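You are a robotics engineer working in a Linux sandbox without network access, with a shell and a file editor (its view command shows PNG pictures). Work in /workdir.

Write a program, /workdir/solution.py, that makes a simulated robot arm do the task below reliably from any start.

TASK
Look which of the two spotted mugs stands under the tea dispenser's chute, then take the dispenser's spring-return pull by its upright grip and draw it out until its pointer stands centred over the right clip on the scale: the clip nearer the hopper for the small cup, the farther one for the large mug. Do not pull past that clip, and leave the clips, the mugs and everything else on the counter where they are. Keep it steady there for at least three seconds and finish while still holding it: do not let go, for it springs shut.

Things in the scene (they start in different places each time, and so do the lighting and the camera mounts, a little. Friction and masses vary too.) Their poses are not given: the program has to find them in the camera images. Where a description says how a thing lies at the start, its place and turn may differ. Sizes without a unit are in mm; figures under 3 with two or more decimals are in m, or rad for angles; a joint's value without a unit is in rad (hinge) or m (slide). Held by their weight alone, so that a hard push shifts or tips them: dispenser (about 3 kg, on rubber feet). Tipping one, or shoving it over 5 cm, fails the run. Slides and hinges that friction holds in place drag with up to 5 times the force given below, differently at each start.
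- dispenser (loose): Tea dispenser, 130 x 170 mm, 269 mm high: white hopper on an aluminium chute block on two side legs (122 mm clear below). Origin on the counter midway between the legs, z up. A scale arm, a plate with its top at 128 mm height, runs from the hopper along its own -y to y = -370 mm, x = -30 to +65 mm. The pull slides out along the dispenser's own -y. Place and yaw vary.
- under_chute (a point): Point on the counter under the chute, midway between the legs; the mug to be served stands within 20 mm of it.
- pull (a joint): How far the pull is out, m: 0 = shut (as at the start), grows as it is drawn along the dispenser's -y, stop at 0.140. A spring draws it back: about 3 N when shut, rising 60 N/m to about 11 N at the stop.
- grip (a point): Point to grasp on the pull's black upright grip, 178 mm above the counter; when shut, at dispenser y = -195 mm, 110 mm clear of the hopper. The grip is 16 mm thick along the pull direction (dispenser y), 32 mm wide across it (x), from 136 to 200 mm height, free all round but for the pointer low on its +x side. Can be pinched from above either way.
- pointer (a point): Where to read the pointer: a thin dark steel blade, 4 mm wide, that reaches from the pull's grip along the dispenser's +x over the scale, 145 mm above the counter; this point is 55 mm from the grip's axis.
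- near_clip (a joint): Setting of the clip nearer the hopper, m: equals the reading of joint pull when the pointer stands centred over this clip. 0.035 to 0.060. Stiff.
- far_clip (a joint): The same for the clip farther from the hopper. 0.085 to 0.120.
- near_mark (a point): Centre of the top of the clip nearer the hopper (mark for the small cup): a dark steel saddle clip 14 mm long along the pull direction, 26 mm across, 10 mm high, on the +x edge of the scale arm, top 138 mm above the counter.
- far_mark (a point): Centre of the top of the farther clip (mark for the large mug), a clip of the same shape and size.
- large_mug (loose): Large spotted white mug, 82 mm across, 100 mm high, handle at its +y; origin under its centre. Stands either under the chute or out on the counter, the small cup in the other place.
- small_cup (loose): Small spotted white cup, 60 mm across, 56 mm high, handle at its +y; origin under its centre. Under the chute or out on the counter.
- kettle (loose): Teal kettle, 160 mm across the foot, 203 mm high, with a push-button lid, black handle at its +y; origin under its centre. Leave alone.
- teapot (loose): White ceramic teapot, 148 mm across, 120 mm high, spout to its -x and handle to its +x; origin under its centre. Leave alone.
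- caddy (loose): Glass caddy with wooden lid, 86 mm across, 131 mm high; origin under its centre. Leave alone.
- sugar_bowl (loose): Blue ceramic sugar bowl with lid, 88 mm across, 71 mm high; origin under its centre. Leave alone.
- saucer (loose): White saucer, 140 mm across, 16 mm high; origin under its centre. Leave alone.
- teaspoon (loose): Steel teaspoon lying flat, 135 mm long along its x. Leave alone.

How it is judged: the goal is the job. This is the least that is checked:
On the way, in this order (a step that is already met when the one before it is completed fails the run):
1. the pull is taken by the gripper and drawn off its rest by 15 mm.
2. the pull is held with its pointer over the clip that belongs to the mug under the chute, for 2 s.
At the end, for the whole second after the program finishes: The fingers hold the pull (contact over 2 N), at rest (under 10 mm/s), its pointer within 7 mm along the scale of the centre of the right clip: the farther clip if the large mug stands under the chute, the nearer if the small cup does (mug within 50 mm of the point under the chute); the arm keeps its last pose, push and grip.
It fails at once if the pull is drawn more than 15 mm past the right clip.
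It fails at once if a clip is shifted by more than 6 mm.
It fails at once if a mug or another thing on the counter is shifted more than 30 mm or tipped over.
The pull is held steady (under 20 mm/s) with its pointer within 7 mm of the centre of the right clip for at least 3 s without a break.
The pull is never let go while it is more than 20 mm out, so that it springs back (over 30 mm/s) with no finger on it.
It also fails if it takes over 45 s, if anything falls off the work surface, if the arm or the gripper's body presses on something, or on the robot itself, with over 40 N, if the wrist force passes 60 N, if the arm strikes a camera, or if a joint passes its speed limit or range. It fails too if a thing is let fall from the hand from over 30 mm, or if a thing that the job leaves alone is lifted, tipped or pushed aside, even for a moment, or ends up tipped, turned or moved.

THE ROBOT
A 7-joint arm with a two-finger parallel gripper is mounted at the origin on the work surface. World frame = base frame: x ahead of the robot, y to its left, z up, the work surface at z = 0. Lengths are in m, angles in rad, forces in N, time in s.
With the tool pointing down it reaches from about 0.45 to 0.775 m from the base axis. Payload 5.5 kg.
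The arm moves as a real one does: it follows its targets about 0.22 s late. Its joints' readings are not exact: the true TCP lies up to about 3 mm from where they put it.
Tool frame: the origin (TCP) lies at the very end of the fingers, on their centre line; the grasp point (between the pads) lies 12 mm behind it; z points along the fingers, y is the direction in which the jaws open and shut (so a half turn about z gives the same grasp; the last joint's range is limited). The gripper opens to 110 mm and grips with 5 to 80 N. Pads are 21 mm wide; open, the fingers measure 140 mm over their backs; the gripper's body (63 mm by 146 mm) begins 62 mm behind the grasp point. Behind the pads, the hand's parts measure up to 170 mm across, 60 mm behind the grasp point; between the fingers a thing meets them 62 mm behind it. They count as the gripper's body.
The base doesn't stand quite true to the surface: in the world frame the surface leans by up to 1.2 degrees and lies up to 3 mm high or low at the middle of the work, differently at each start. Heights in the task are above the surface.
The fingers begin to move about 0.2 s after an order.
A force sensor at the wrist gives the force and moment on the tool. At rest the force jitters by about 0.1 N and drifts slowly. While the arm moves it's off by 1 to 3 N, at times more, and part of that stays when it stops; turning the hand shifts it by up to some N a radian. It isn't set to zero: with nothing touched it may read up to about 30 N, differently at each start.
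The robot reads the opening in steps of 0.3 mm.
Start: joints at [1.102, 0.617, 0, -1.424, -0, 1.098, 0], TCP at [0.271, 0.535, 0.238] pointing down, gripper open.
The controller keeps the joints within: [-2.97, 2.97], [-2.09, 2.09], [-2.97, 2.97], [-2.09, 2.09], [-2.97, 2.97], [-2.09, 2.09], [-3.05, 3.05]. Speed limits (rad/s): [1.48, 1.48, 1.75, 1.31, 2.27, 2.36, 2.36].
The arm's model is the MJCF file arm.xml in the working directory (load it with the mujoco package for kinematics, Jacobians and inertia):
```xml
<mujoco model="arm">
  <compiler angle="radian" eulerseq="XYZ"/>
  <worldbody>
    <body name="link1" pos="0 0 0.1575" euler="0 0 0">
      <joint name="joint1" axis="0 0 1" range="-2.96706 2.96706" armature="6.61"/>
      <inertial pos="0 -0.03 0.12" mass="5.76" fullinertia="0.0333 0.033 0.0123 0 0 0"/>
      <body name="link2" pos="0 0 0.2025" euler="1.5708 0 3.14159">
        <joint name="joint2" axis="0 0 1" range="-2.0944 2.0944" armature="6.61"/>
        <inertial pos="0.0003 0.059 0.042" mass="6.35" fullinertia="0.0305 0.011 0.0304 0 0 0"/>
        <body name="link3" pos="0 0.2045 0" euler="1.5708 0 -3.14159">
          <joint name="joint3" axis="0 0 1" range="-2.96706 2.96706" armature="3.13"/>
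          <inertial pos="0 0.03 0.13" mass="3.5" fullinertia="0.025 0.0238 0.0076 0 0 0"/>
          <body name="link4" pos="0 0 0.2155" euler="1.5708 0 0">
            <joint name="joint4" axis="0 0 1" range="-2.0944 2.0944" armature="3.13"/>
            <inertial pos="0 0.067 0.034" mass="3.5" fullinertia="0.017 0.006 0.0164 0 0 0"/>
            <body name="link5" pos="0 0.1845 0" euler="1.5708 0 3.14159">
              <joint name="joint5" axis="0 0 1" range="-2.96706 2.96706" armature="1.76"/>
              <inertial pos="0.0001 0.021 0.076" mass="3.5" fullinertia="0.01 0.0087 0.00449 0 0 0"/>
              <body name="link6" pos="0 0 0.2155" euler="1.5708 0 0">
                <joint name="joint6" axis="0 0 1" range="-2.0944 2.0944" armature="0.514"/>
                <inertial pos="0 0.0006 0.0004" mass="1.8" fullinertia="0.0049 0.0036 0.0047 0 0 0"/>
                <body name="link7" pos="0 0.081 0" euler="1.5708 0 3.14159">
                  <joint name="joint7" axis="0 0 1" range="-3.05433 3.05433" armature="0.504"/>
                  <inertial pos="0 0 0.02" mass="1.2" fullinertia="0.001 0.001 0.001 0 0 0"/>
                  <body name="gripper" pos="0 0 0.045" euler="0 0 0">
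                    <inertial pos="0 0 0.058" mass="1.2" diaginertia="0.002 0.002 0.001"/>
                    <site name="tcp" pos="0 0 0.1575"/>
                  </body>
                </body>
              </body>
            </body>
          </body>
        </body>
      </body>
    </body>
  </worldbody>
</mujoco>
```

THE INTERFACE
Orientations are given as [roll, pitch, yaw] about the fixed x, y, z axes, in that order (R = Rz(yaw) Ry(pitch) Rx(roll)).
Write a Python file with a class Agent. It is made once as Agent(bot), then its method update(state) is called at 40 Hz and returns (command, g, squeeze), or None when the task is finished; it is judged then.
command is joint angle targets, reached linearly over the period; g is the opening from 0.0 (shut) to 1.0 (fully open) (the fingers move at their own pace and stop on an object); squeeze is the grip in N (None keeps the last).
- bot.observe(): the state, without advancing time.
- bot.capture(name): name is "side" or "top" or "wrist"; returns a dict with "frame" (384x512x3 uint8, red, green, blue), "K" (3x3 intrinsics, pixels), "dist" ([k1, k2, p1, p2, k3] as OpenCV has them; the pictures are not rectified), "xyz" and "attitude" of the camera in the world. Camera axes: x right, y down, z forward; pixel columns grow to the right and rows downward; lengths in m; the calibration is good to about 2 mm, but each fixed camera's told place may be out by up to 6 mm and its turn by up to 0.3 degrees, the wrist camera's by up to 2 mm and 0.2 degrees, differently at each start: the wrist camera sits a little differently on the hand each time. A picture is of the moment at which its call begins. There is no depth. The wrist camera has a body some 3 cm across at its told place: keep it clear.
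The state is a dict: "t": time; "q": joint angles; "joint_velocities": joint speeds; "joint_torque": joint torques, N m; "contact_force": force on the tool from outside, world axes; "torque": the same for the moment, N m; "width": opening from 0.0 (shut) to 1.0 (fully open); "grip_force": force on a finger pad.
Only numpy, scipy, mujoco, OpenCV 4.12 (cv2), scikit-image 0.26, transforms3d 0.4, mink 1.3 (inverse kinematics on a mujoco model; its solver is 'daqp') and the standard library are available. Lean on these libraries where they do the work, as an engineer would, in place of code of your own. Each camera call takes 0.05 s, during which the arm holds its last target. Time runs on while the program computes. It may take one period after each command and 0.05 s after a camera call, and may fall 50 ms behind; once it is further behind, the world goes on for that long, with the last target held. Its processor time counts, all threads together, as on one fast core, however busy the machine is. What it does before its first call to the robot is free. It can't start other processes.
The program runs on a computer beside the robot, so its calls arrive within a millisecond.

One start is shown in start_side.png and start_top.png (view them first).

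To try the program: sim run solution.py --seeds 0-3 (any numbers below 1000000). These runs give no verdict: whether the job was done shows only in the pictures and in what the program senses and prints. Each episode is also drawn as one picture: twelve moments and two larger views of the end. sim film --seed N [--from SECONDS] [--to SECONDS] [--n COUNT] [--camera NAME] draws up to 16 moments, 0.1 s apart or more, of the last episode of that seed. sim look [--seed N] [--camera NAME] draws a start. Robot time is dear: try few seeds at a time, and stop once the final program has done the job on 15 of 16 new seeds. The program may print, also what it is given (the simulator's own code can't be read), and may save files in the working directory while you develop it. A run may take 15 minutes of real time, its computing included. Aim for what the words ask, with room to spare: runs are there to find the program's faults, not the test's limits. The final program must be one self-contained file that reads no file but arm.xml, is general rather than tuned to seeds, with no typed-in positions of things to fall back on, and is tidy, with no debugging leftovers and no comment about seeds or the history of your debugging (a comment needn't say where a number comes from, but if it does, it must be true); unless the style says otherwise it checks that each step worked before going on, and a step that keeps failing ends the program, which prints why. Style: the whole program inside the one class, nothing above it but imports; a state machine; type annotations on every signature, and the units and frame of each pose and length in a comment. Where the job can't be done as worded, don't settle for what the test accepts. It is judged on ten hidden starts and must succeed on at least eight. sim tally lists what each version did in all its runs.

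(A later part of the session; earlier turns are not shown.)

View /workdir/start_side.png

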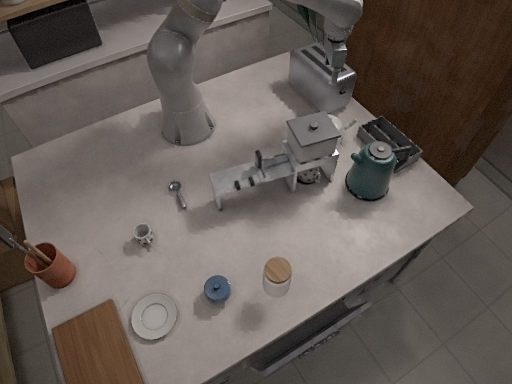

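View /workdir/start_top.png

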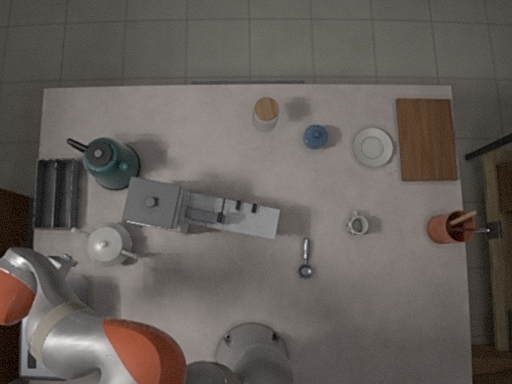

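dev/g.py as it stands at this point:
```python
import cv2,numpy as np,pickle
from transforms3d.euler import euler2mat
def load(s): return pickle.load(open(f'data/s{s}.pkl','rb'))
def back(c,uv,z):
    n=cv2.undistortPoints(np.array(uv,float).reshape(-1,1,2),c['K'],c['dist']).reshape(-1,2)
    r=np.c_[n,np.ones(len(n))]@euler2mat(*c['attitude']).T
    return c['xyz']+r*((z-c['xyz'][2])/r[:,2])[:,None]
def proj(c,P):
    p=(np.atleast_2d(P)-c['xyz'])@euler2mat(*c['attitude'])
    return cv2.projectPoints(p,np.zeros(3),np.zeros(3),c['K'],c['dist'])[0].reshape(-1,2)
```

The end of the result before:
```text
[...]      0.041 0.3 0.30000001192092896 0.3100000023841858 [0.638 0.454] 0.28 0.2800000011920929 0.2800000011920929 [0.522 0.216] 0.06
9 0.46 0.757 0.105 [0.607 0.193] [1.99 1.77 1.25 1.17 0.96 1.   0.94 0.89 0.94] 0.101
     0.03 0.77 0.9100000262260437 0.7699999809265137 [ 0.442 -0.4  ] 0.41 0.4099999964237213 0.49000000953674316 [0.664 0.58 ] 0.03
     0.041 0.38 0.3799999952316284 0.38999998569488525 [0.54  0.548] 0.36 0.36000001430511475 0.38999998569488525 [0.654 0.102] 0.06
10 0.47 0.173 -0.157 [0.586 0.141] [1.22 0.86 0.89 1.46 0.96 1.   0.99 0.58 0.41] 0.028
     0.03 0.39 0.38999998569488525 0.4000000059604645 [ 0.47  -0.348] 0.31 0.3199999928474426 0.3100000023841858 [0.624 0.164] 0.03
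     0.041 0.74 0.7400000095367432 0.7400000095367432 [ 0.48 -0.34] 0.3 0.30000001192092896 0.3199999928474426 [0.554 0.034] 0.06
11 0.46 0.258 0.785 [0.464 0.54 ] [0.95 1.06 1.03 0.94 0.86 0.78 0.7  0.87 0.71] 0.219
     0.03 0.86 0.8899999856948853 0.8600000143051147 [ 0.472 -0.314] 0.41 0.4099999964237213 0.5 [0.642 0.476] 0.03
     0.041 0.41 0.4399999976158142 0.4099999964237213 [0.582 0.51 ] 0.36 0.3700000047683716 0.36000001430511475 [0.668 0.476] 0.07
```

```bash
cd /workdir; cat > solution.py <<'E'
from __future__ import annotations

from collections import Counter, deque
from enum import Enum, auto
from typing import Any, NamedTuple

import cv2
import mink
import mujoco
import numpy as np
from scipy.ndimage import map_coordinates
from scipy.optimize import least_squares
from scipy.spatial.transform import Rotation, Slerp


class Agent:
    """Draws a tea dispenser's pull to the clip for the mug under its chute and holds it there.

    The hopper hides most of the mug to be served, so the mug out on the counter is identified
    and the other one is served. The dispenser is found with the fixed cameras and measured with
    the wrist camera, which also reads the gap from pointer to clip while the pull is held.

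    Lengths are in m, angles in rad, forces in N, times in s. A pose is a 4x4 matrix. Frames:
      world:     the robot's base.
      dispenser: origin on the counter under the chute, z up, the pull slides along -y.
      tool:      origin at the TCP, z along the fingers, jaws along y, wrist camera on its -x side.
    A "fit" is [x, y, z, roll, pitch, yaw, pull, near clip, far clip]: the dispenser's pose in the
    world (m, rad) and the settings of its three slides (m along the dispenser's -y).
    """

    class State(Enum):
        LOCATE = auto()
        RISE = auto()
        VISIT_MUG = auto()
        IDENTIFY_MUG = auto()
        SURVEY = auto()
        MEASURE = auto()
        DESCEND = auto()
        GRASP = auto()
        CHECK_GRASP = auto()
        DRAW = auto()
        HOLD = auto()
        END = auto()

    class View(NamedTuple):
        shade: np.ndarray       # rectified picture, log of brightness
        dark: np.ndarray        # how much darker each pixel is than its surroundings, log units
        projection: np.ndarray  # 3x4, world (m) to pixels
        eye: np.ndarray         # camera centre, world, m
        rows: float             # picture rows that the hand leaves free, px

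    class Mug(NamedTuple):
        name: str
        radius: float  # of the rim, m
        height: float  # of the rim above the counter, m
        clip: int      # index in a fit of the clip that belongs to this mug

    # Indices in a fit. PLATE labels the part that does not slide.
    PLATE, YAW, PULL, NEAR, FAR = 0, 5, 6, 7, 8
    MUGS = (Mug("small cup", 0.030, 0.056, NEAR), Mug("large mug", 0.041, 0.100, FAR))

    # The dispenser with its slides at zero: dispenser frame, m.
    GRIP = np.array([0.0, -0.195, 0.178])
    GRIP_HALF, GRIP_TOP = (0.016, 0.008), 0.200
    POINTER_X, POINTER_HALF, POINTER_Z = (0.024, 0.062), 0.002, 0.145
    CLIP_X, CLIP_HALF, CLIP_TOP = 0.055, (0.013, 0.007), 0.138
    CLIP_RANGES = {NEAR: (0.035, 0.060), FAR: (0.085, 0.120)}
    PLATE_X, PLATE_Y, PLATE_TOP = (-0.030, 0.065), (-0.370, -0.090), 0.128
    LID_HALF, LID_TOP = (0.063, 0.073), 0.253

    # Vision.
    SEARCH_CENTRE = np.array([0.45, 0.0])  # middle of the square searched on the counter: world, m
    SEARCH_SIDE = 1.2                      # side of that square, m
    CAMERA_SLACK = 0.014                   # how far two cameras may disagree about a place, m
    CHUTE_ZONE = 0.13                      # a mug this near the chute is not out on the counter, m
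    MIN_MATCH, MIN_RIM, MIN_RIM_LEAD, MIN_EDGE_SHARE = 0.02, 0.45, 0.12, 0.4
    # Standard deviations of a fit's first guess, in the units of a fit.
    SHUT_SPREAD = np.array([0.02, 0.02, 0.004, 0.01, 0.01, 0.05, 1e-5, 0.01, 0.01])
    HELD_SPREAD = np.array([0.003, 0.003, 0.001, 0.002, 0.002, 0.01, 0.01, 0.001, 0.001])

    # TCP places: dispenser frame, m.
    SURVEY_AT = np.array([-0.02, -0.24, 0.36])
    MEASURE_AT = np.array([[-0.03, -0.30, 0.26], [-0.02, -0.20, 0.25]])
    HOVER_AT = np.array([0.0, -0.197, 0.225])
    # The fingertips reach 12 mm below the grip point. The hand stands 2 mm to the outside so
    # that the closing jaws draw on the spring rather than push the dispenser.
    GRASP_AT = GRIP + [0.0, -0.002, -0.012]
    MUG_STANDOFF = np.array([-0.03, 0.12, 0.0])  # TCP from the free mug: dispenser axes, m
    TRAVEL_Z = 0.36                              # TCP height clear of everything: world, m

    # Motion and gripper.
    PERIOD, SETTLE, JAW_TIME, HOLD_TIME, DEADLINE = 0.025, 0.6, 1.4, 4.0, 41.0  # s
    TRAVEL_SPEED, CLOSE_SPEED, DRAW_SPEED = 0.20, 0.08, 0.035                   # mean, m/s
    TURN_SPEED = 0.6                                                            # mean, rad/s
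    JOINT_SPEED = 0.8 * np.array([1.48, 1.48, 1.75, 1.31, 2.27, 2.36, 2.36])    # rad/s
    JAW_SPAN, JAW_READY = 0.110, 0.055  # jaw gap fully open and on the way down, m
    PAD_HALF = 0.0105                   # half a pad's width, m
    SQUEEZE = 30.0                      # N
    BUMP_FORCE, PULL_FORCE = 12.0, 30.0  # most force allowed with an empty hand and holding, N
    STOP_SHORT = 0.016                  # gap to the clip at which the long draw pauses to look, m
    ON_MARK, HOLD_BAND = 0.001, 0.003   # gap that starts the hold and gap that passes it, m
    TRIES = 4

    def __init__(self, bot: Any) -> None:
        cv2.setNumThreads(1)
        model = mujoco.MjModel.from_xml_path("arm.xml")
        self.arm = mink.Configuration(model)
        self.reach = mink.FrameTask("tcp", "site", 1.0, 0.5, lm_damping=1e-3)
        self.elbow_up = mink.PostureTask(model, [0, 0, 0.02, 0, 0, 0, 0])
        self.elbow_up.set_target(np.zeros(model.nq))
        self.limits = [mink.ConfigurationLimit(model, min_distance_from_limits=0.03)]

        self.bot = bot
        self.sensed = bot.observe()
        self.command = np.array(self.sensed["q"])  # joint targets, rad
        self.goal = self.tool_pose(self.command)   # where the planned path ends: tool in world
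        self.path: deque[np.ndarray] = deque()     # one tool pose in the world per period
        self.jaws = self.JAW_SPAN                  # ordered jaw gap, m
        self.force_zero = np.array(self.sensed["contact_force"])  # world, N

        self.state = self.State.LOCATE
        self.failures: Counter[str] = Counter()
        self.fit = np.zeros(9)
        self.fixed_views: list[Agent.View] = []
        self.close_views: list[Agent.View] = []
        self.free_mug_at = np.zeros(2)                # world, m
        self.served = self.MUGS[0]
        self.grasp_pose: np.ndarray | None = None     # tool in world; None until the jaws close
        self.handlers = {state: getattr(self, "on_" + state.name.lower())
                         for state in self.State if state is not self.State.END}

    # ------------------------------------------------------------------ state machine

    def update(self, state: dict[str, Any]) -> tuple[np.ndarray, float, float] | None:
        """Follows the planned path; when it runs out, the current state plans the next one."""
        self.sensed = state
        if self.state is not self.State.END and (trouble := self.trouble()):
            self.state = self.give_up(trouble)
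        if not self.path:
            if self.state is self.State.END:
                return None
            self.state = self.handlers[self.state]()
        if self.path:
            self.track(self.path.popleft())
        return self.command, self.jaws / self.JAW_SPAN, self.SQUEEZE

    def on_locate(self) -> Agent.State:
        """Finds the dispenser and the mug out on the counter with the fixed cameras."""
        top, side = self.fixed_views = [self.look("top"), self.look("side")]
        match, self.fit = self.find_dispenser(top, side)
        if match < self.MIN_MATCH:
            return self.retry(self.State.LOCATE, "the dispenser was not found")
        rim, self.free_mug_at = max((self.find_rim(self.fixed_views, mug) for mug in self.MUGS),
                                    key=lambda found: found[0])
        if rim < self.MIN_RIM:
            return self.retry(self.State.LOCATE, "no mug was found out on the counter")
        print(f"dispenser near {self.fit[:2].round(3)} m, yaw {self.fit[self.YAW]:.2f} rad "
              f"(match {match:.2f})")
        return self.State.RISE

    def on_rise(self) -> Agent.State:
        pose = self.goal.copy()  # tool in world
        pose[2, 3] = self.TRAVEL_Z
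        self.move(pose, self.TRAVEL_SPEED)
        return self.State.VISIT_MUG

    def on_visit_mug(self) -> Agent.State:
        pose = self.hand_at(self.MUG_STANDOFF)  # tool in world
        pose[:2, 3] += self.free_mug_at - self.fit[:2]
        pose[2, 3] = self.TRAVEL_Z
        self.move(pose, self.TRAVEL_SPEED)
        self.wait(self.SETTLE)
        return self.State.IDENTIFY_MUG

    def on_identify_mug(self) -> Agent.State:
        """Tells the free mug by the size and height of its rim in all three cameras."""
        views = self.fixed_views + [self.look("wrist")]
        rims = [self.find_rim(views, mug)[0] for mug in self.MUGS]
        if max(rims) < self.MIN_RIM or np.ptp(rims) < self.MIN_RIM_LEAD:
            return self.retry(self.State.IDENTIFY_MUG, "the two mugs could not be told apart")
        free = int(np.argmax(rims))
        self.served = self.MUGS[1 - free]
        print(f"the {self.MUGS[free].name} is out on the counter (rim {max(rims):.2f} against "
              f"{min(rims):.2f}): serving the {self.served.name}")
        self.move(self.hand_at(self.SURVEY_AT), self.TRAVEL_SPEED)
        self.wait(self.SETTLE)
        return self.State.SURVEY

    def on_survey(self) -> Agent.State:
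        """Confirms the dispenser from a safe height before the hand goes below the hopper's top."""
        view = self.look("wrist")
        fit = self.refine(self.find_scale(view), [view], self.SHUT_SPREAD)
        if fit is None:
            return self.retry(self.State.SURVEY, "the wrist camera does not see the scale")
        self.fit, self.close_views = fit, [view]
        self.move(self.hand_at(self.MEASURE_AT[0]), 2 * self.CLOSE_SPEED)
        self.wait(self.SETTLE)
        return self.State.MEASURE

    def on_measure(self) -> Agent.State:
        """Gathers close views from either end of the scale and fits the dispenser to them all."""
        views = self.close_views + [self.look("wrist")]
        fit = self.refine(self.fit, views, self.SHUT_SPREAD)
        if fit is None:
            return self.retry(self.State.MEASURE, "the scale could not be measured")
        self.fit, self.close_views = fit, views
        if len(views) <= len(self.MEASURE_AT):
            self.move(self.hand_at(self.MEASURE_AT[len(views) - 1]), 2 * self.CLOSE_SPEED)
            self.wait(self.SETTLE)
            return self.State.MEASURE
        print(f"clips at {1e3 * fit[self.NEAR]:.1f} and {1e3 * fit[self.FAR]:.1f} mm")
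        return self.State.DESCEND

    def on_descend(self) -> Agent.State:
        self.force_zero = np.array(self.sensed["contact_force"])
        self.jaws = self.JAW_READY
        self.move(self.hand_at(self.HOVER_AT), self.CLOSE_SPEED)
        self.move(self.hand_at(self.GRASP_AT), self.CLOSE_SPEED / 2)
        self.wait(self.SETTLE)
        return self.State.GRASP

    def on_grasp(self) -> Agent.State:
        miss = self.tool_pose(self.sensed["q"])[:3, 3] - self.goal[:3, 3]  # world, m
        if np.linalg.norm(miss) > 0.003:
            return self.retry(self.State.GRASP, "the hand does not reach the grip")
        self.force_zero = np.array(self.sensed["contact_force"])
        self.grasp_pose, self.jaws = self.goal, 0.0
        self.wait(self.JAW_TIME)
        return self.State.CHECK_GRASP

    def on_check_grasp(self) -> Agent.State:
        if self.holding():
            return self.State.DRAW
        self.jaws = self.JAW_SPAN
        self.wait(self.JAW_TIME)
        self.move(self.hand_at(self.SURVEY_AT * [0, 0, 1] + self.GRASP_AT * [1, 1, 0]),
                  2 * self.CLOSE_SPEED)
        self.move(self.hand_at(self.SURVEY_AT), self.CLOSE_SPEED)
        self.grasp_pose = None
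        return self.retry(self.State.SURVEY, "the jaws did not close on the grip")

    def on_draw(self) -> Agent.State:
        """Reads the gap to the clip and draws it closed, pausing short of the clip to look again."""
        gap = self.read_gap()  # m along the dispenser's -y
        if gap is None:
            return self.retry(self.State.DRAW, "the pointer could not be read")
        if abs(gap) < self.ON_MARK:
            self.wait(self.HOLD_TIME)
            return self.State.HOLD
        step = gap - self.STOP_SHORT if gap > 1.5 * self.STOP_SHORT else gap  # m
        pose = self.goal.copy()  # tool in world
        pose[:3, 3] -= step * self.dispenser_pose(self.fit)[:3, 1]
        self.move(pose, self.DRAW_SPEED)
        self.wait(self.SETTLE)
        self.fit[self.PULL] += step
        if abs(gap) < self.STOP_SHORT / 2:
            return self.retry(self.State.DRAW, "the pointer does not settle over the clip")
        return self.State.DRAW

    def on_hold(self) -> Agent.State:
        """Checks at the end of the hold that the pointer still stands over the clip."""
        gap = self.read_gap()  # m along the dispenser's -y
        if gap is None:
            return self.retry(self.State.HOLD, "the pointer could not be read after the hold")
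        if abs(gap) > self.HOLD_BAND:
            return self.retry(self.State.DRAW, "the pointer creeps off the clip")
        print(f"done: held for {self.HOLD_TIME:.0f} s with the pull {1e3 * self.fit[self.PULL]:.1f}"
              f" mm out, {1e3 * gap:+.1f} mm short of the clip's centre")
        return self.State.END

    def holding(self) -> bool:
        gap = self.sensed["width"] * self.JAW_SPAN  # between the jaws, m
        return (abs(gap - 2 * self.GRIP_HALF[1]) < 0.005
                and self.sensed["grip_force"] > self.SQUEEZE / 3)

    def trouble(self) -> str | None:
        """Names what is wrong, if anything; asked every period."""
        force = np.linalg.norm(self.sensed["contact_force"] - self.force_zero)  # N
        if force > (self.BUMP_FORCE if self.grasp_pose is None else self.PULL_FORCE):
            return f"unexpected force of {force:.0f} N on the hand"
        if self.state in (self.State.DRAW, self.State.HOLD) and not self.holding():
            return "the grip slipped from the jaws"
        if self.sensed["t"] > self.DEADLINE:
            return "out of time"
        return None

    def retry(self, state: Agent.State, reason: str) -> Agent.State:
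        """Goes to `state` for another try, unless this has gone wrong too often."""
        self.failures[reason] += 1
        if self.failures[reason] >= self.TRIES:
            return self.give_up(reason)
        print(f"trying again: {reason}")
        self.wait(self.SETTLE / 2)
        return state

    def give_up(self, reason: str) -> Agent.State:
        """Stops the arm. A held pull is eased shut first so that it cannot spring back."""
        print(f"stopped in {self.state.name}: {reason}")
        self.path.clear()
        self.goal = self.tool_pose(self.sensed["q"])
        if self.grasp_pose is not None and self.holding():
            self.goal = self.tool_pose(self.command)
            self.move(self.grasp_pose, self.CLOSE_SPEED)
        self.wait(self.SETTLE)
        return self.State.END

    # ------------------------------------------------------------------ motion

    @staticmethod
    def pose(xyz: np.ndarray, attitude: np.ndarray) -> np.ndarray:
        """Pose from a place (m) and roll, pitch, yaw (rad), in the frame they are given in."""
        pose = np.eye(4)
        pose[:3, :3], pose[:3, 3] = Rotation.from_euler("xyz", attitude).as_matrix(), xyz
        return pose

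    def dispenser_pose(self, fit: np.ndarray) -> np.ndarray:
        """Dispenser in the world."""
        return self.pose(fit[:3], fit[3:6])

    def hand_at(self, place: np.ndarray) -> np.ndarray:
        """Tool in the world, pointing down at `place` (dispenser frame, m), with the jaws along
        the pull and the camera on the side of the clips."""
        return self.dispenser_pose(self.fit) @ self.pose(place, np.array([0.0, np.pi, 0.0]))

    def tool_pose(self, joints: np.ndarray) -> np.ndarray:
        """Tool in the world at these joint angles (rad)."""
        self.arm.update(joints)
        return self.arm.get_transform_frame_to_world("tcp", "site").as_matrix()

    def move(self, goal: np.ndarray, speed: float) -> None:
        """Adds a straight minimum-jerk move to `goal` (tool in world) at a mean `speed` (m/s)."""
        start = self.goal
        ends = Rotation.from_matrix([start[:3, :3], goal[:3, :3]])
        shift = goal[:3, 3] - start[:3, 3]  # world, m
        duration = max(np.linalg.norm(shift) / speed,
                       (ends[0].inv() * ends[1]).magnitude() / self.TURN_SPEED, 0.6)
        phase = np.linspace(0, 1, int(duration / self.PERIOD) + 1)[1:]
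        share = np.clip(phase ** 3 * (10 - 15 * phase + 6 * phase ** 2), 0, 1)
        poses = np.tile(np.eye(4), (len(share), 1, 1))  # tool in world
        poses[:, :3, :3] = Slerp([0, 1], ends)(share).as_matrix()
        poses[:, :3, 3] = start[:3, 3] + np.outer(share, shift)
        self.path.extend(poses)
        self.goal = goal

    def wait(self, duration: float) -> None:
        self.path.extend([self.goal] * round(duration / self.PERIOD))

    def track(self, pose: np.ndarray) -> None:
        """Steps the joint targets to `pose` (tool in world) within the speed limits."""
        self.arm.update(self.command)
        self.reach.set_target(mink.SE3.from_matrix(pose))
        for _ in range(2):
            self.arm.integrate_inplace(mink.solve_ik(
                self.arm, [self.reach, self.elbow_up], 1.0, "daqp", 1e-5, limits=self.limits), 1.0)
        step = self.arm.q - self.command  # rad
        excess = np.max(np.abs(step) / (self.JOINT_SPEED * self.PERIOD))
        self.command = self.command + step / max(excess, 1.0)

    # ------------------------------------------------------------------ pictures

    def look(self, camera: str) -> Agent.View:
        shot = self.bot.capture(camera)
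        grey = cv2.undistort(shot["frame"], shot["K"], shot["dist"]).mean(axis=2)
        shade = np.log(grey + 10).astype(np.float32)
        eye = np.array(shot["xyz"])  # world, m
        projection = shot["K"] @ np.linalg.inv(self.pose(eye, shot["attitude"]))[:3]
        # Things up to 40 mm wide at the height of the scale count as dark marks.
        size = int(0.04 * shot["K"][0, 0] / (eye[2] - self.PLATE_TOP)) | 1  # px
        dark = cv2.morphologyEx(cv2.GaussianBlur(shade, (0, 0), 0.7), cv2.MORPH_BLACKHAT,
                                np.ones((size, size), np.uint8))
        rows = float(len(shade))
        if camera == "wrist":
            hand_to_pixels = projection @ self.tool_pose(self.sensed["q"])
            rows = self.project(hand_to_pixels, np.array([[-self.PAD_HALF, 0, 0]]))[0, 1] - 8
        return self.View(shade, dark, projection, eye, rows)

    @staticmethod
    def project(projection: np.ndarray, points: np.ndarray) -> np.ndarray:
        """Pixels (column, row) of points given in the projection's frame (m)."""
        pixels = points @ projection[:, :3].T + projection[:, 3]
        return pixels[:, :2] / pixels[:, 2:]

    def grid(self, centre: np.ndarray, yaw: float, cell: float, count: int) -> np.ndarray:
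        """4x4 map to the world (m) from (column, row, height in m) of a square grid on the counter
        about `centre` (world, m), turned by `yaw` (rad), of `count` cells of `cell` m a side."""
        scale = np.diag([cell, cell, 1.0, 1.0])
        scale[:2, 3] = -cell * count / 2
        return self.pose(np.append(centre, 0.0), np.array([0.0, 0.0, yaw])) @ scale

    @staticmethod
    def plan(view: Agent.View, picture: np.ndarray, grid: np.ndarray, count: int,
             offset: tuple[float, float, float]) -> np.ndarray:
        """For every cell of the grid, the picture's value at `offset` from it (grid axes, m)."""
        axes = grid[:, :3] / np.linalg.norm(grid[:, :3], axis=0)
        plane = np.column_stack([grid[:, :2], grid[:, 3] + axes @ offset])
        return cv2.warpPerspective(picture, view.projection @ plane, (count, count),
                                   flags=cv2.INTER_LINEAR | cv2.WARP_INVERSE_MAP,
                                   borderMode=cv2.BORDER_REPLICATE)

    @staticmethod
    def evidence(contrast: np.ndarray, typical: float) -> np.ndarray:
        """Contrast squashed into 0..1, so that no single strong cue outweighs a missing one."""
        return 1.02 - np.exp(-np.maximum(contrast, 0) / typical)

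    def widen(self, score: np.ndarray, cell: float) -> np.ndarray:
        """Lets a map of `cell` m cells from one camera be slightly out against another's."""
        size = 2 * round(self.CAMERA_SLACK / cell) + 1  # cells
        return cv2.dilate(score, np.ones((size, size), np.uint8))

    # ------------------------------------------------------------------ finding things

    def find_rim(self, views: list[Agent.View], mug: Agent.Mug) -> tuple[float, np.ndarray]:
        """Score (at most 1) and place (world, m) of the best bright ring of this mug's size and
        height that all the views agree on, away from the chute."""
        cell = 0.002  # m
        count = round(self.SEARCH_SIDE / cell)
        grid = self.grid(self.SEARCH_CENTRE, 0.0, cell, count)
        angles = np.linspace(0, 2 * np.pi, 32, endpoint=False)
        radii = mug.radius + np.array([-0.008, -0.002, 0.004])  # inside, on and outside the rim, m
        scores = []
        for view in views:
            level = self.plan(view, view.shade, grid, count, (0.0, 0.0, mug.height))
            score = np.zeros_like(level)
            for spoke in np.column_stack([np.sin(angles), np.cos(angles)]):
                inside, rim, outside = (np.roll(level, -np.rint(spoke * r / cell).astype(int), (0, 1))
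                                        for r in radii)
                score += 2 * np.clip(10 * (rim - inside), -1, 1) + np.clip(10 * (rim - outside), -1, 1)
            score /= 3 * len(angles)
            scores.append(self.widen(score, cell) if scores else score)
        agreed = np.min(scores, axis=0)
        chute = np.linalg.solve(grid, [*self.fit[:2], 0, 1])[:2]  # cells
        cv2.circle(agreed, chute.astype(int).tolist(), round(self.CHUTE_ZONE / cell), 0, cv2.FILLED)
        _, best, _, place = cv2.minMaxLoc(agreed)
        return best, (grid @ [*place, 0, 1])[:2]

    def scale_match(self, view: Agent.View, grid: np.ndarray, cell: float, count: int) -> np.ndarray:
        """How well grip, pointer, clips and bare plate show with the dispenser at each cell."""
        def dark(x: float, y: float, z: float) -> np.ndarray:  # dispenser frame, m
            return self.plan(view, view.dark, grid, count, (x, y, z))

        def cells(x: float, y: float) -> tuple[int, int]:  # lengths along the grid's axes, m
            return round(x / cell) | 1, round(y / cell) | 1

        y = self.GRIP[1]  # dispenser frame, m
        match = self.evidence(cv2.blur(dark(0.0, y, self.GRIP_TOP - 0.01), cells(0.02, 0.006)), 0.3)
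        match *= self.evidence(cv2.blur(dark(0.048, y, self.POINTER_Z), cells(0.03, 0.0)), 0.12)
        for low, high in self.CLIP_RANGES.values():
            clip = cv2.blur(dark(self.CLIP_X, y - (low + high) / 2, self.CLIP_TOP), cells(0.02, 0.006))
            match *= self.evidence(cv2.dilate(clip, np.ones(cells(0.0, high - low)[::-1])), 0.3)
        plate = cv2.blur(dark(0.005, y - 0.10, self.PLATE_TOP), cells(0.04, 0.11))
        return match * np.exp(-plate / 0.2)

    def lid_match(self, view: Agent.View, grid: np.ndarray, cell: float, count: int) -> np.ndarray:
        """How well the four edges of the hopper's lid show with the dispenser at each cell."""
        level = self.plan(view, view.shade, grid, count, (0.0, 0.0, self.LID_TOP))
        match = np.ones_like(level)
        for axis, half in enumerate(self.LID_HALF):
            edge = self.evidence(np.abs(cv2.Sobel(level, -1, 1 - axis, axis)), 0.25)
            length = round(1.7 * self.LID_HALF[1 - axis] / cell) | 1  # cells
            edge = cv2.blur(edge, (length, 1) if axis else (1, length))
            edge = cv2.dilate(edge, np.ones((3, 1) if axis else (1, 3)))
            for side in (-1, 1):
                match *= np.roll(edge, side * round(half / cell), axis=1 - axis)
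        return match

    def find_dispenser(self, top: Agent.View, side: Agent.View) -> tuple[float, np.ndarray]:
        """Score and rough fit of the best match over every place and yaw on the counter."""
        cell = 0.004  # m
        count = round(self.SEARCH_SIDE / cell)
        best, fit = 0.0, np.zeros(9)
        for yaw in np.radians(np.arange(-180, 180, 3)):
            grid = self.grid(self.SEARCH_CENTRE, yaw, cell, count)
            match = (self.scale_match(top, grid, cell, count) * self.lid_match(top, grid, cell, count)
                     * self.widen(self.scale_match(side, grid, cell, count), cell))
            _, score, _, place = cv2.minMaxLoc(match)
            if score > best:
                best, fit[:2], fit[self.YAW] = score, (grid @ [*place, 0, 1])[:2], yaw
        return best, fit

    def find_scale(self, view: Agent.View) -> np.ndarray:
        """Fit, good to a few mm, from a search around the present one in a wrist picture."""
        cell, count = 0.0015, 140  # m, cells
        best, fit = 0.0, self.fit.copy()
        for yaw in self.fit[self.YAW] + np.radians(np.arange(-8, 9)):
            grid = self.grid(self.fit[:2], yaw, cell, count)
            _, score, _, place = cv2.minMaxLoc(self.scale_match(view, grid, cell, count))
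            if score > best:
                best, fit[:2], fit[self.YAW] = score, (grid @ [*place, 0, 1])[:2], yaw
        for clip, (low, high) in self.CLIP_RANGES.items():
            settings = np.arange(low - 0.008, high + 0.008, 0.001)  # m
            points = [self.CLIP_X, self.GRIP[1], self.CLIP_TOP] - np.outer(settings, [0, 1, 0])
            pixels = self.project(view.projection @ self.dispenser_pose(fit), points)
            darkness = map_coordinates(view.dark, pixels.T[::-1], order=1)
            fit[clip] = settings[np.argmax(np.convolve(darkness, np.ones(13), "same"))]
        return fit

    # ------------------------------------------------------------------ measuring the scale

    def outline(self, fit: np.ndarray, view: Agent.View) -> tuple[np.ndarray, np.ndarray, np.ndarray]:
        """Points (dispenser frame, slides at zero, m) along the edges that the view should show,
        each edge's direction in the same frame, and the part that each point belongs to.
        An edge runs anticlockwise round its part, seen from above."""
        eye = np.linalg.solve(self.dispenser_pose(fit), [*view.eye, 1])[:3]  # dispenser frame, m
        y = self.GRIP[1]  # dispenser frame, m
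        # Part, middle (x, y), half size (x, y), top, foot (None if it shows no clean edge).
        boxes = [(self.PLATE, (np.mean(self.PLATE_X), np.mean(self.PLATE_Y)),
                  (np.ptp(self.PLATE_X) / 2, np.ptp(self.PLATE_Y) / 2), self.PLATE_TOP, self.PLATE_TOP),
                 (self.PULL, (np.mean(self.POINTER_X), y),
                  (np.ptp(self.POINTER_X) / 2, self.POINTER_HALF), self.POINTER_Z, self.POINTER_Z),
                 (self.PULL, (0.0, y), self.GRIP_HALF, self.GRIP_TOP, None)]
        boxes += [(clip, (self.CLIP_X, y), self.CLIP_HALF, self.CLIP_TOP, self.PLATE_TOP)
                  for clip in self.CLIP_RANGES]
        points, directions, parts = [], [], []
        for part, middle, half, top, foot in boxes:
            slide = np.array([0.0, -fit[part] if part != self.PLATE else 0.0])  # m
            for outward in np.array([[1, 0], [0, 1], [-1, 0], [0, -1]]):
                along = np.array([-outward[1], outward[0]])
                centre = middle + outward * half  # dispenser frame, m
                height = foot if (eye[:2] - centre - slide) @ outward > 0 else top  # m
                reach = np.abs(along) @ half - 0.002  # m
                if height is None or reach <= 0 or (part == self.PLATE and outward[1] > 0):
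                    continue
                spacing = 0.005 if part == self.PLATE else 0.002  # m
                for step in np.linspace(-reach, reach, int(2 * reach / spacing) + 1):
                    points.append([*(centre + step * along), height])
                    directions.append([*along, 0.0])
                    parts.append(part)
        return np.array(points), np.array(directions), np.array(parts)

    def pixels(self, fit: np.ndarray, view: Agent.View, points: np.ndarray,
               parts: np.ndarray) -> np.ndarray:
        """Where outline points (dispenser frame, slides at zero, m) appear under this fit, px."""
        slides = np.where(parts == self.PLATE, 0.0, fit[parts])  # m
        return self.project(view.projection @ self.dispenser_pose(fit),
                            points - np.outer(slides, [0, 1, 0]))

    def match_edges(self, fit: np.ndarray, view: Agent.View, reach: float) -> dict[str, np.ndarray]:
        """Looks up to `reach` px across each outline point in view for the picture's edge."""
        points, directions, parts = self.outline(fit, view)
        at = self.pixels(fit, view, points, parts)
        along = self.pixels(fit, view, points + 1e-3 * directions, parts) - at
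        normals = along[:, ::-1] * [-1, 1] / np.linalg.norm(along, axis=1, keepdims=True)
        steps = np.arange(-reach, reach + 0.1, 0.25)  # px
        probes = at[:, None] + steps[:, None] * normals[:, None]
        smooth = cv2.GaussianBlur(view.shade, (0, 0), 0.8)
        outer, inner = (map_coordinates(smooth, (probes + side * normals[:, None]).T[::-1], order=1).T
                        for side in (1, -1))
        # The sliding parts are darker than what lies behind them; the plate may be either.
        rise = np.where((parts == self.PLATE)[:, None], np.abs(outer - inner), outer - inner)
        peak = np.argmax(rise, axis=1)
        strong = rise.max(axis=1) > np.where(parts == self.PLATE, 0.04, 0.08)
        seen = np.all((at > reach + 2) & (at < [view.shade.shape[1] - reach - 2, view.rows]), axis=1)
        edges = {"points": points, "parts": parts, "normals": normals,
                 "edge": at + steps[peak, None] * normals, "offset": steps[peak],
                 "found": strong & (peak > 0) & (peak < len(steps) - 1)}
        return {name: values[seen] for name, values in edges.items()}

    def refine(self, guess: np.ndarray, views: list[Agent.View], spread: np.ndarray) -> np.ndarray | None:
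        """Fits the outline to the edges in the views; None if a part that matters does not match."""
        def misfit(change: np.ndarray) -> np.ndarray:  # change from the guess, in spreads
            errors = [np.sum((self.pixels(guess + change * spread, view, e["points"], e["parts"])
                              - e["edge"]) * e["normals"], axis=1)[e["found"]]
                      for view, e in zip(views, edges)]  # px
            return np.concatenate([np.arcsinh(np.concatenate(errors)), change])

        change = np.zeros(len(guess))
        for reach in (9, 6, 4, 3):  # px
            edges = [self.match_edges(guess + change * spread, view, reach) for view in views]
            change = least_squares(misfit, change, loss="soft_l1", max_nfev=8).x
        fit = guess + change * spread
        last = self.match_edges(fit, views[-1], 3)
        good = last["found"] & (np.abs(last["offset"]) <= 2)
        for part in (self.PULL, self.served.clip):
            if np.sum(good[last["parts"] == part]) < max(self.MIN_EDGE_SHARE * np.sum(last["parts"] == part), 8):
                return None
        return fit

    def read_gap(self) -> float | None:
        """How far the pointer is short of the right clip's centre (m along the dispenser's -y)."""
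        fit = self.refine(self.fit, [self.look("wrist")], self.HELD_SPREAD)
        if fit is None:
            return None
        self.fit = fit
        return fit[self.served.clip] - fit[self.PULL]
E
cat > dev/off.py <<'E'
import sys,time,glob; sys.path.insert(0,'.')
from g import *
from solution import Agent
class Bot:
    def __init__(s,d): s.d=d
    def observe(s): return load(0)['state']
    def capture(s,n): return s.d[n]
def overlay(a,fit,v,reach=3):
    e=a.match_edges(fit,v,reach); im=np.clip((np.exp(v.shade)-10)*1.5,0,255).astype(np.uint8)
    im=cv2.cvtColor(cv2.resize(im[:260],None,fx=2,fy=2,interpolation=cv2.INTER_CUBIC),cv2.COLOR_GRAY2BGR)
    for p,f,o in zip(a.pixels(fit,v,e['points'],e['parts']),e['found'],e['offset']):
        cv2.circle(im,tuple(np.rint(p*2+.5).astype(int).tolist()),1,(0,255,0) if f and abs(o)<=2 else (0,0,255),-1)
    g=e['found']&(abs(e['offset'])<=2)
    return im,{int(k):(int(g[e['parts']==k].sum()),int((e['parts']==k).sum())) for k in set(e['parts'])}
def rival(a,top,side,fit):
    cell=.004;count=300;best=0
    for yaw in np.radians(np.arange(-180,180,3)):
        if abs(yaw-fit[5])<.3: continue
        grid=a.grid(a.SEARCH_CENTRE,yaw,cell,count)
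        best=max(best,(a.scale_match(top,grid,cell,count)*a.lid_match(top,grid,cell,count)*a.widen(a.scale_match(side,grid,cell,count),cell)).max())
    return best
if __name__=='__main__':
  np.set_printoptions(suppress=True,precision=4,linewidth=200)
  for s in range(12):
    a=Agent(Bot(load(s))); t=time.time(); top,side=a.look('top'),a.look('side'); m,a.fit=a.find_dispenser(top,side); t1=time.time()
    r=[a.find_rim([top,side],k) for k in a.MUGS]
    print(s,round(m,3),round(rival(a,top,side,a.fit),4) if 1 else 0,a.fit[[0,1,5]],r,round(t1-t,2))
    if s==3: f3=a.fit
  d=pickle.load(open('data/v3.pkl','rb')); a=Agent(Bot(d)); a.fit=f3
  V=[]
  for c in d['V'][:3]: a.bot.d['wrist']=c; V.append(a.look('wrist')._replace(rows=225))
  t=time.time();f=a.find_scale(V[0]);print(f,time.time()-t)
  for n in (1,2,3):
    t=time.time();f=a.refine(f,V[:n],a.SHUT_SPREAD);print(f,time.time()-t)
  o=[overlay(a,f,v) for v in V];print([x[1] for x in o]);cv2.imwrite('pics/v.png',np.vstack([x[0] for x in o]))
E
python dev/off.py
```

View /workdir/pics/v.png

```text
0 0.498 0.0068 [ 0.5113  0.1824 -0.2618] [(0.3950585424900055, array([ 0.432, -0.324])), (0.7329115271568298, array([ 0.442, -0.312]))] 1.06
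1 0.486 0.0179 [0.5155 0.2307 0.2094] [(0.5019580721855164, array([ 0.466, -0.416])), (0.6414933800697327, array([ 0.47 , -0.416]))] 1.06
2 0.456 0.0115 [ 0.5375  0.1613 -0.2094] [(0.4411935806274414, array([ 0.462, -0.37 ])), (0.7749764323234558, array([ 0.472, -0.362]))] 1.03
3 0.464 0.0066 [0.5465 0.1453 0.0524] [(0.43667617440223694, array([ 0.556, -0.428])), (0.8031448721885681, array([ 0.556, -0.424]))] 1.07
4 0.583 0.0123 [ 0.5558  0.1901 -0.2094] [(0.379718542098999, array([0.524, 0.576])), (0.6708384156227112, array([ 0.51 , -0.366]))] 1.05
5 0.551 0.0273 [0.522 0.216 0.   ] [(0.4604851305484772, array([ 0.512, -0.386])), (0.7277005314826965, array([ 0.518, -0.38 ]))] 1.08
6 0.62 0.0154 [ 0.5088  0.2052 -0.0524] [(0.685586154460907, array([ 0.44 , -0.388])), (0.38164249062538147, array([0.664, 0.47 ]))] 1.14
7 0.466 0.0116 [ 0.6034  0.2268 -0.1571] [(0.45360735058784485, array([ 0.57, -0.39])), (0.7709829211235046, array([ 0.572, -0.37 ]))] 1.06
8 0.48 0.0076 [0.525  0.2427 0.1571] [(0.7782180309295654, array([ 0.426, -0.402])), (0.3292122781276703, array([0.464, 0.574]))] 1.03
9 0.432 0.0216 [0.6106 0.1939 0.1047] [(0.7742464542388916, array([ 0.442, -0.4  ])), (0.3828986883163452, array([0.54 , 0.548]))] 1.03
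10 0.164 0.0077 [ 0.5867  0.1427 -0.2094] [(0.389075368642807, array([ 0.47 , -0.348])), (0.7356786727905273, array([ 0.48, -0.34]))] 0.96
11 0.125 0.0271 [ 0.4871  0.2129 -0.2094] [(0.8609817028045654, array([ 0.472, -0.314])), (0.41083991527557373, array([0.582, 0.51 ]))] 0.98
[0.5272 0.1429 0.     0.     0.     0.1222 0.     0.05   0.112 ] 0.015213489532470703
[ 0.5486  0.1488 -0.0051  0.005  -0.0059  0.0502 -0.      0.0509  0.1127] 0.03550004959106445
[ 0.5498  0.1504 -0.0013  0.0132 -0.0088  0.0477 -0.      0.0505  0.1124] 0.04808330535888672
[ 0.5496  0.1497 -0.0028  0.0079 -0.0071  0.0479 -0.      0.0507  0.1124] 0.06740522384643555
[{0: (114, 131), 8: (26, 36), 6: (57, 58), 7: (26, 36)}, {0: (91, 107), 8: (29, 36), 6: (57, 58), 7: (23, 36)}, {0: (75, 99), 8: (28, 36), 6: (71, 73), 7: (19, 36)}]
```

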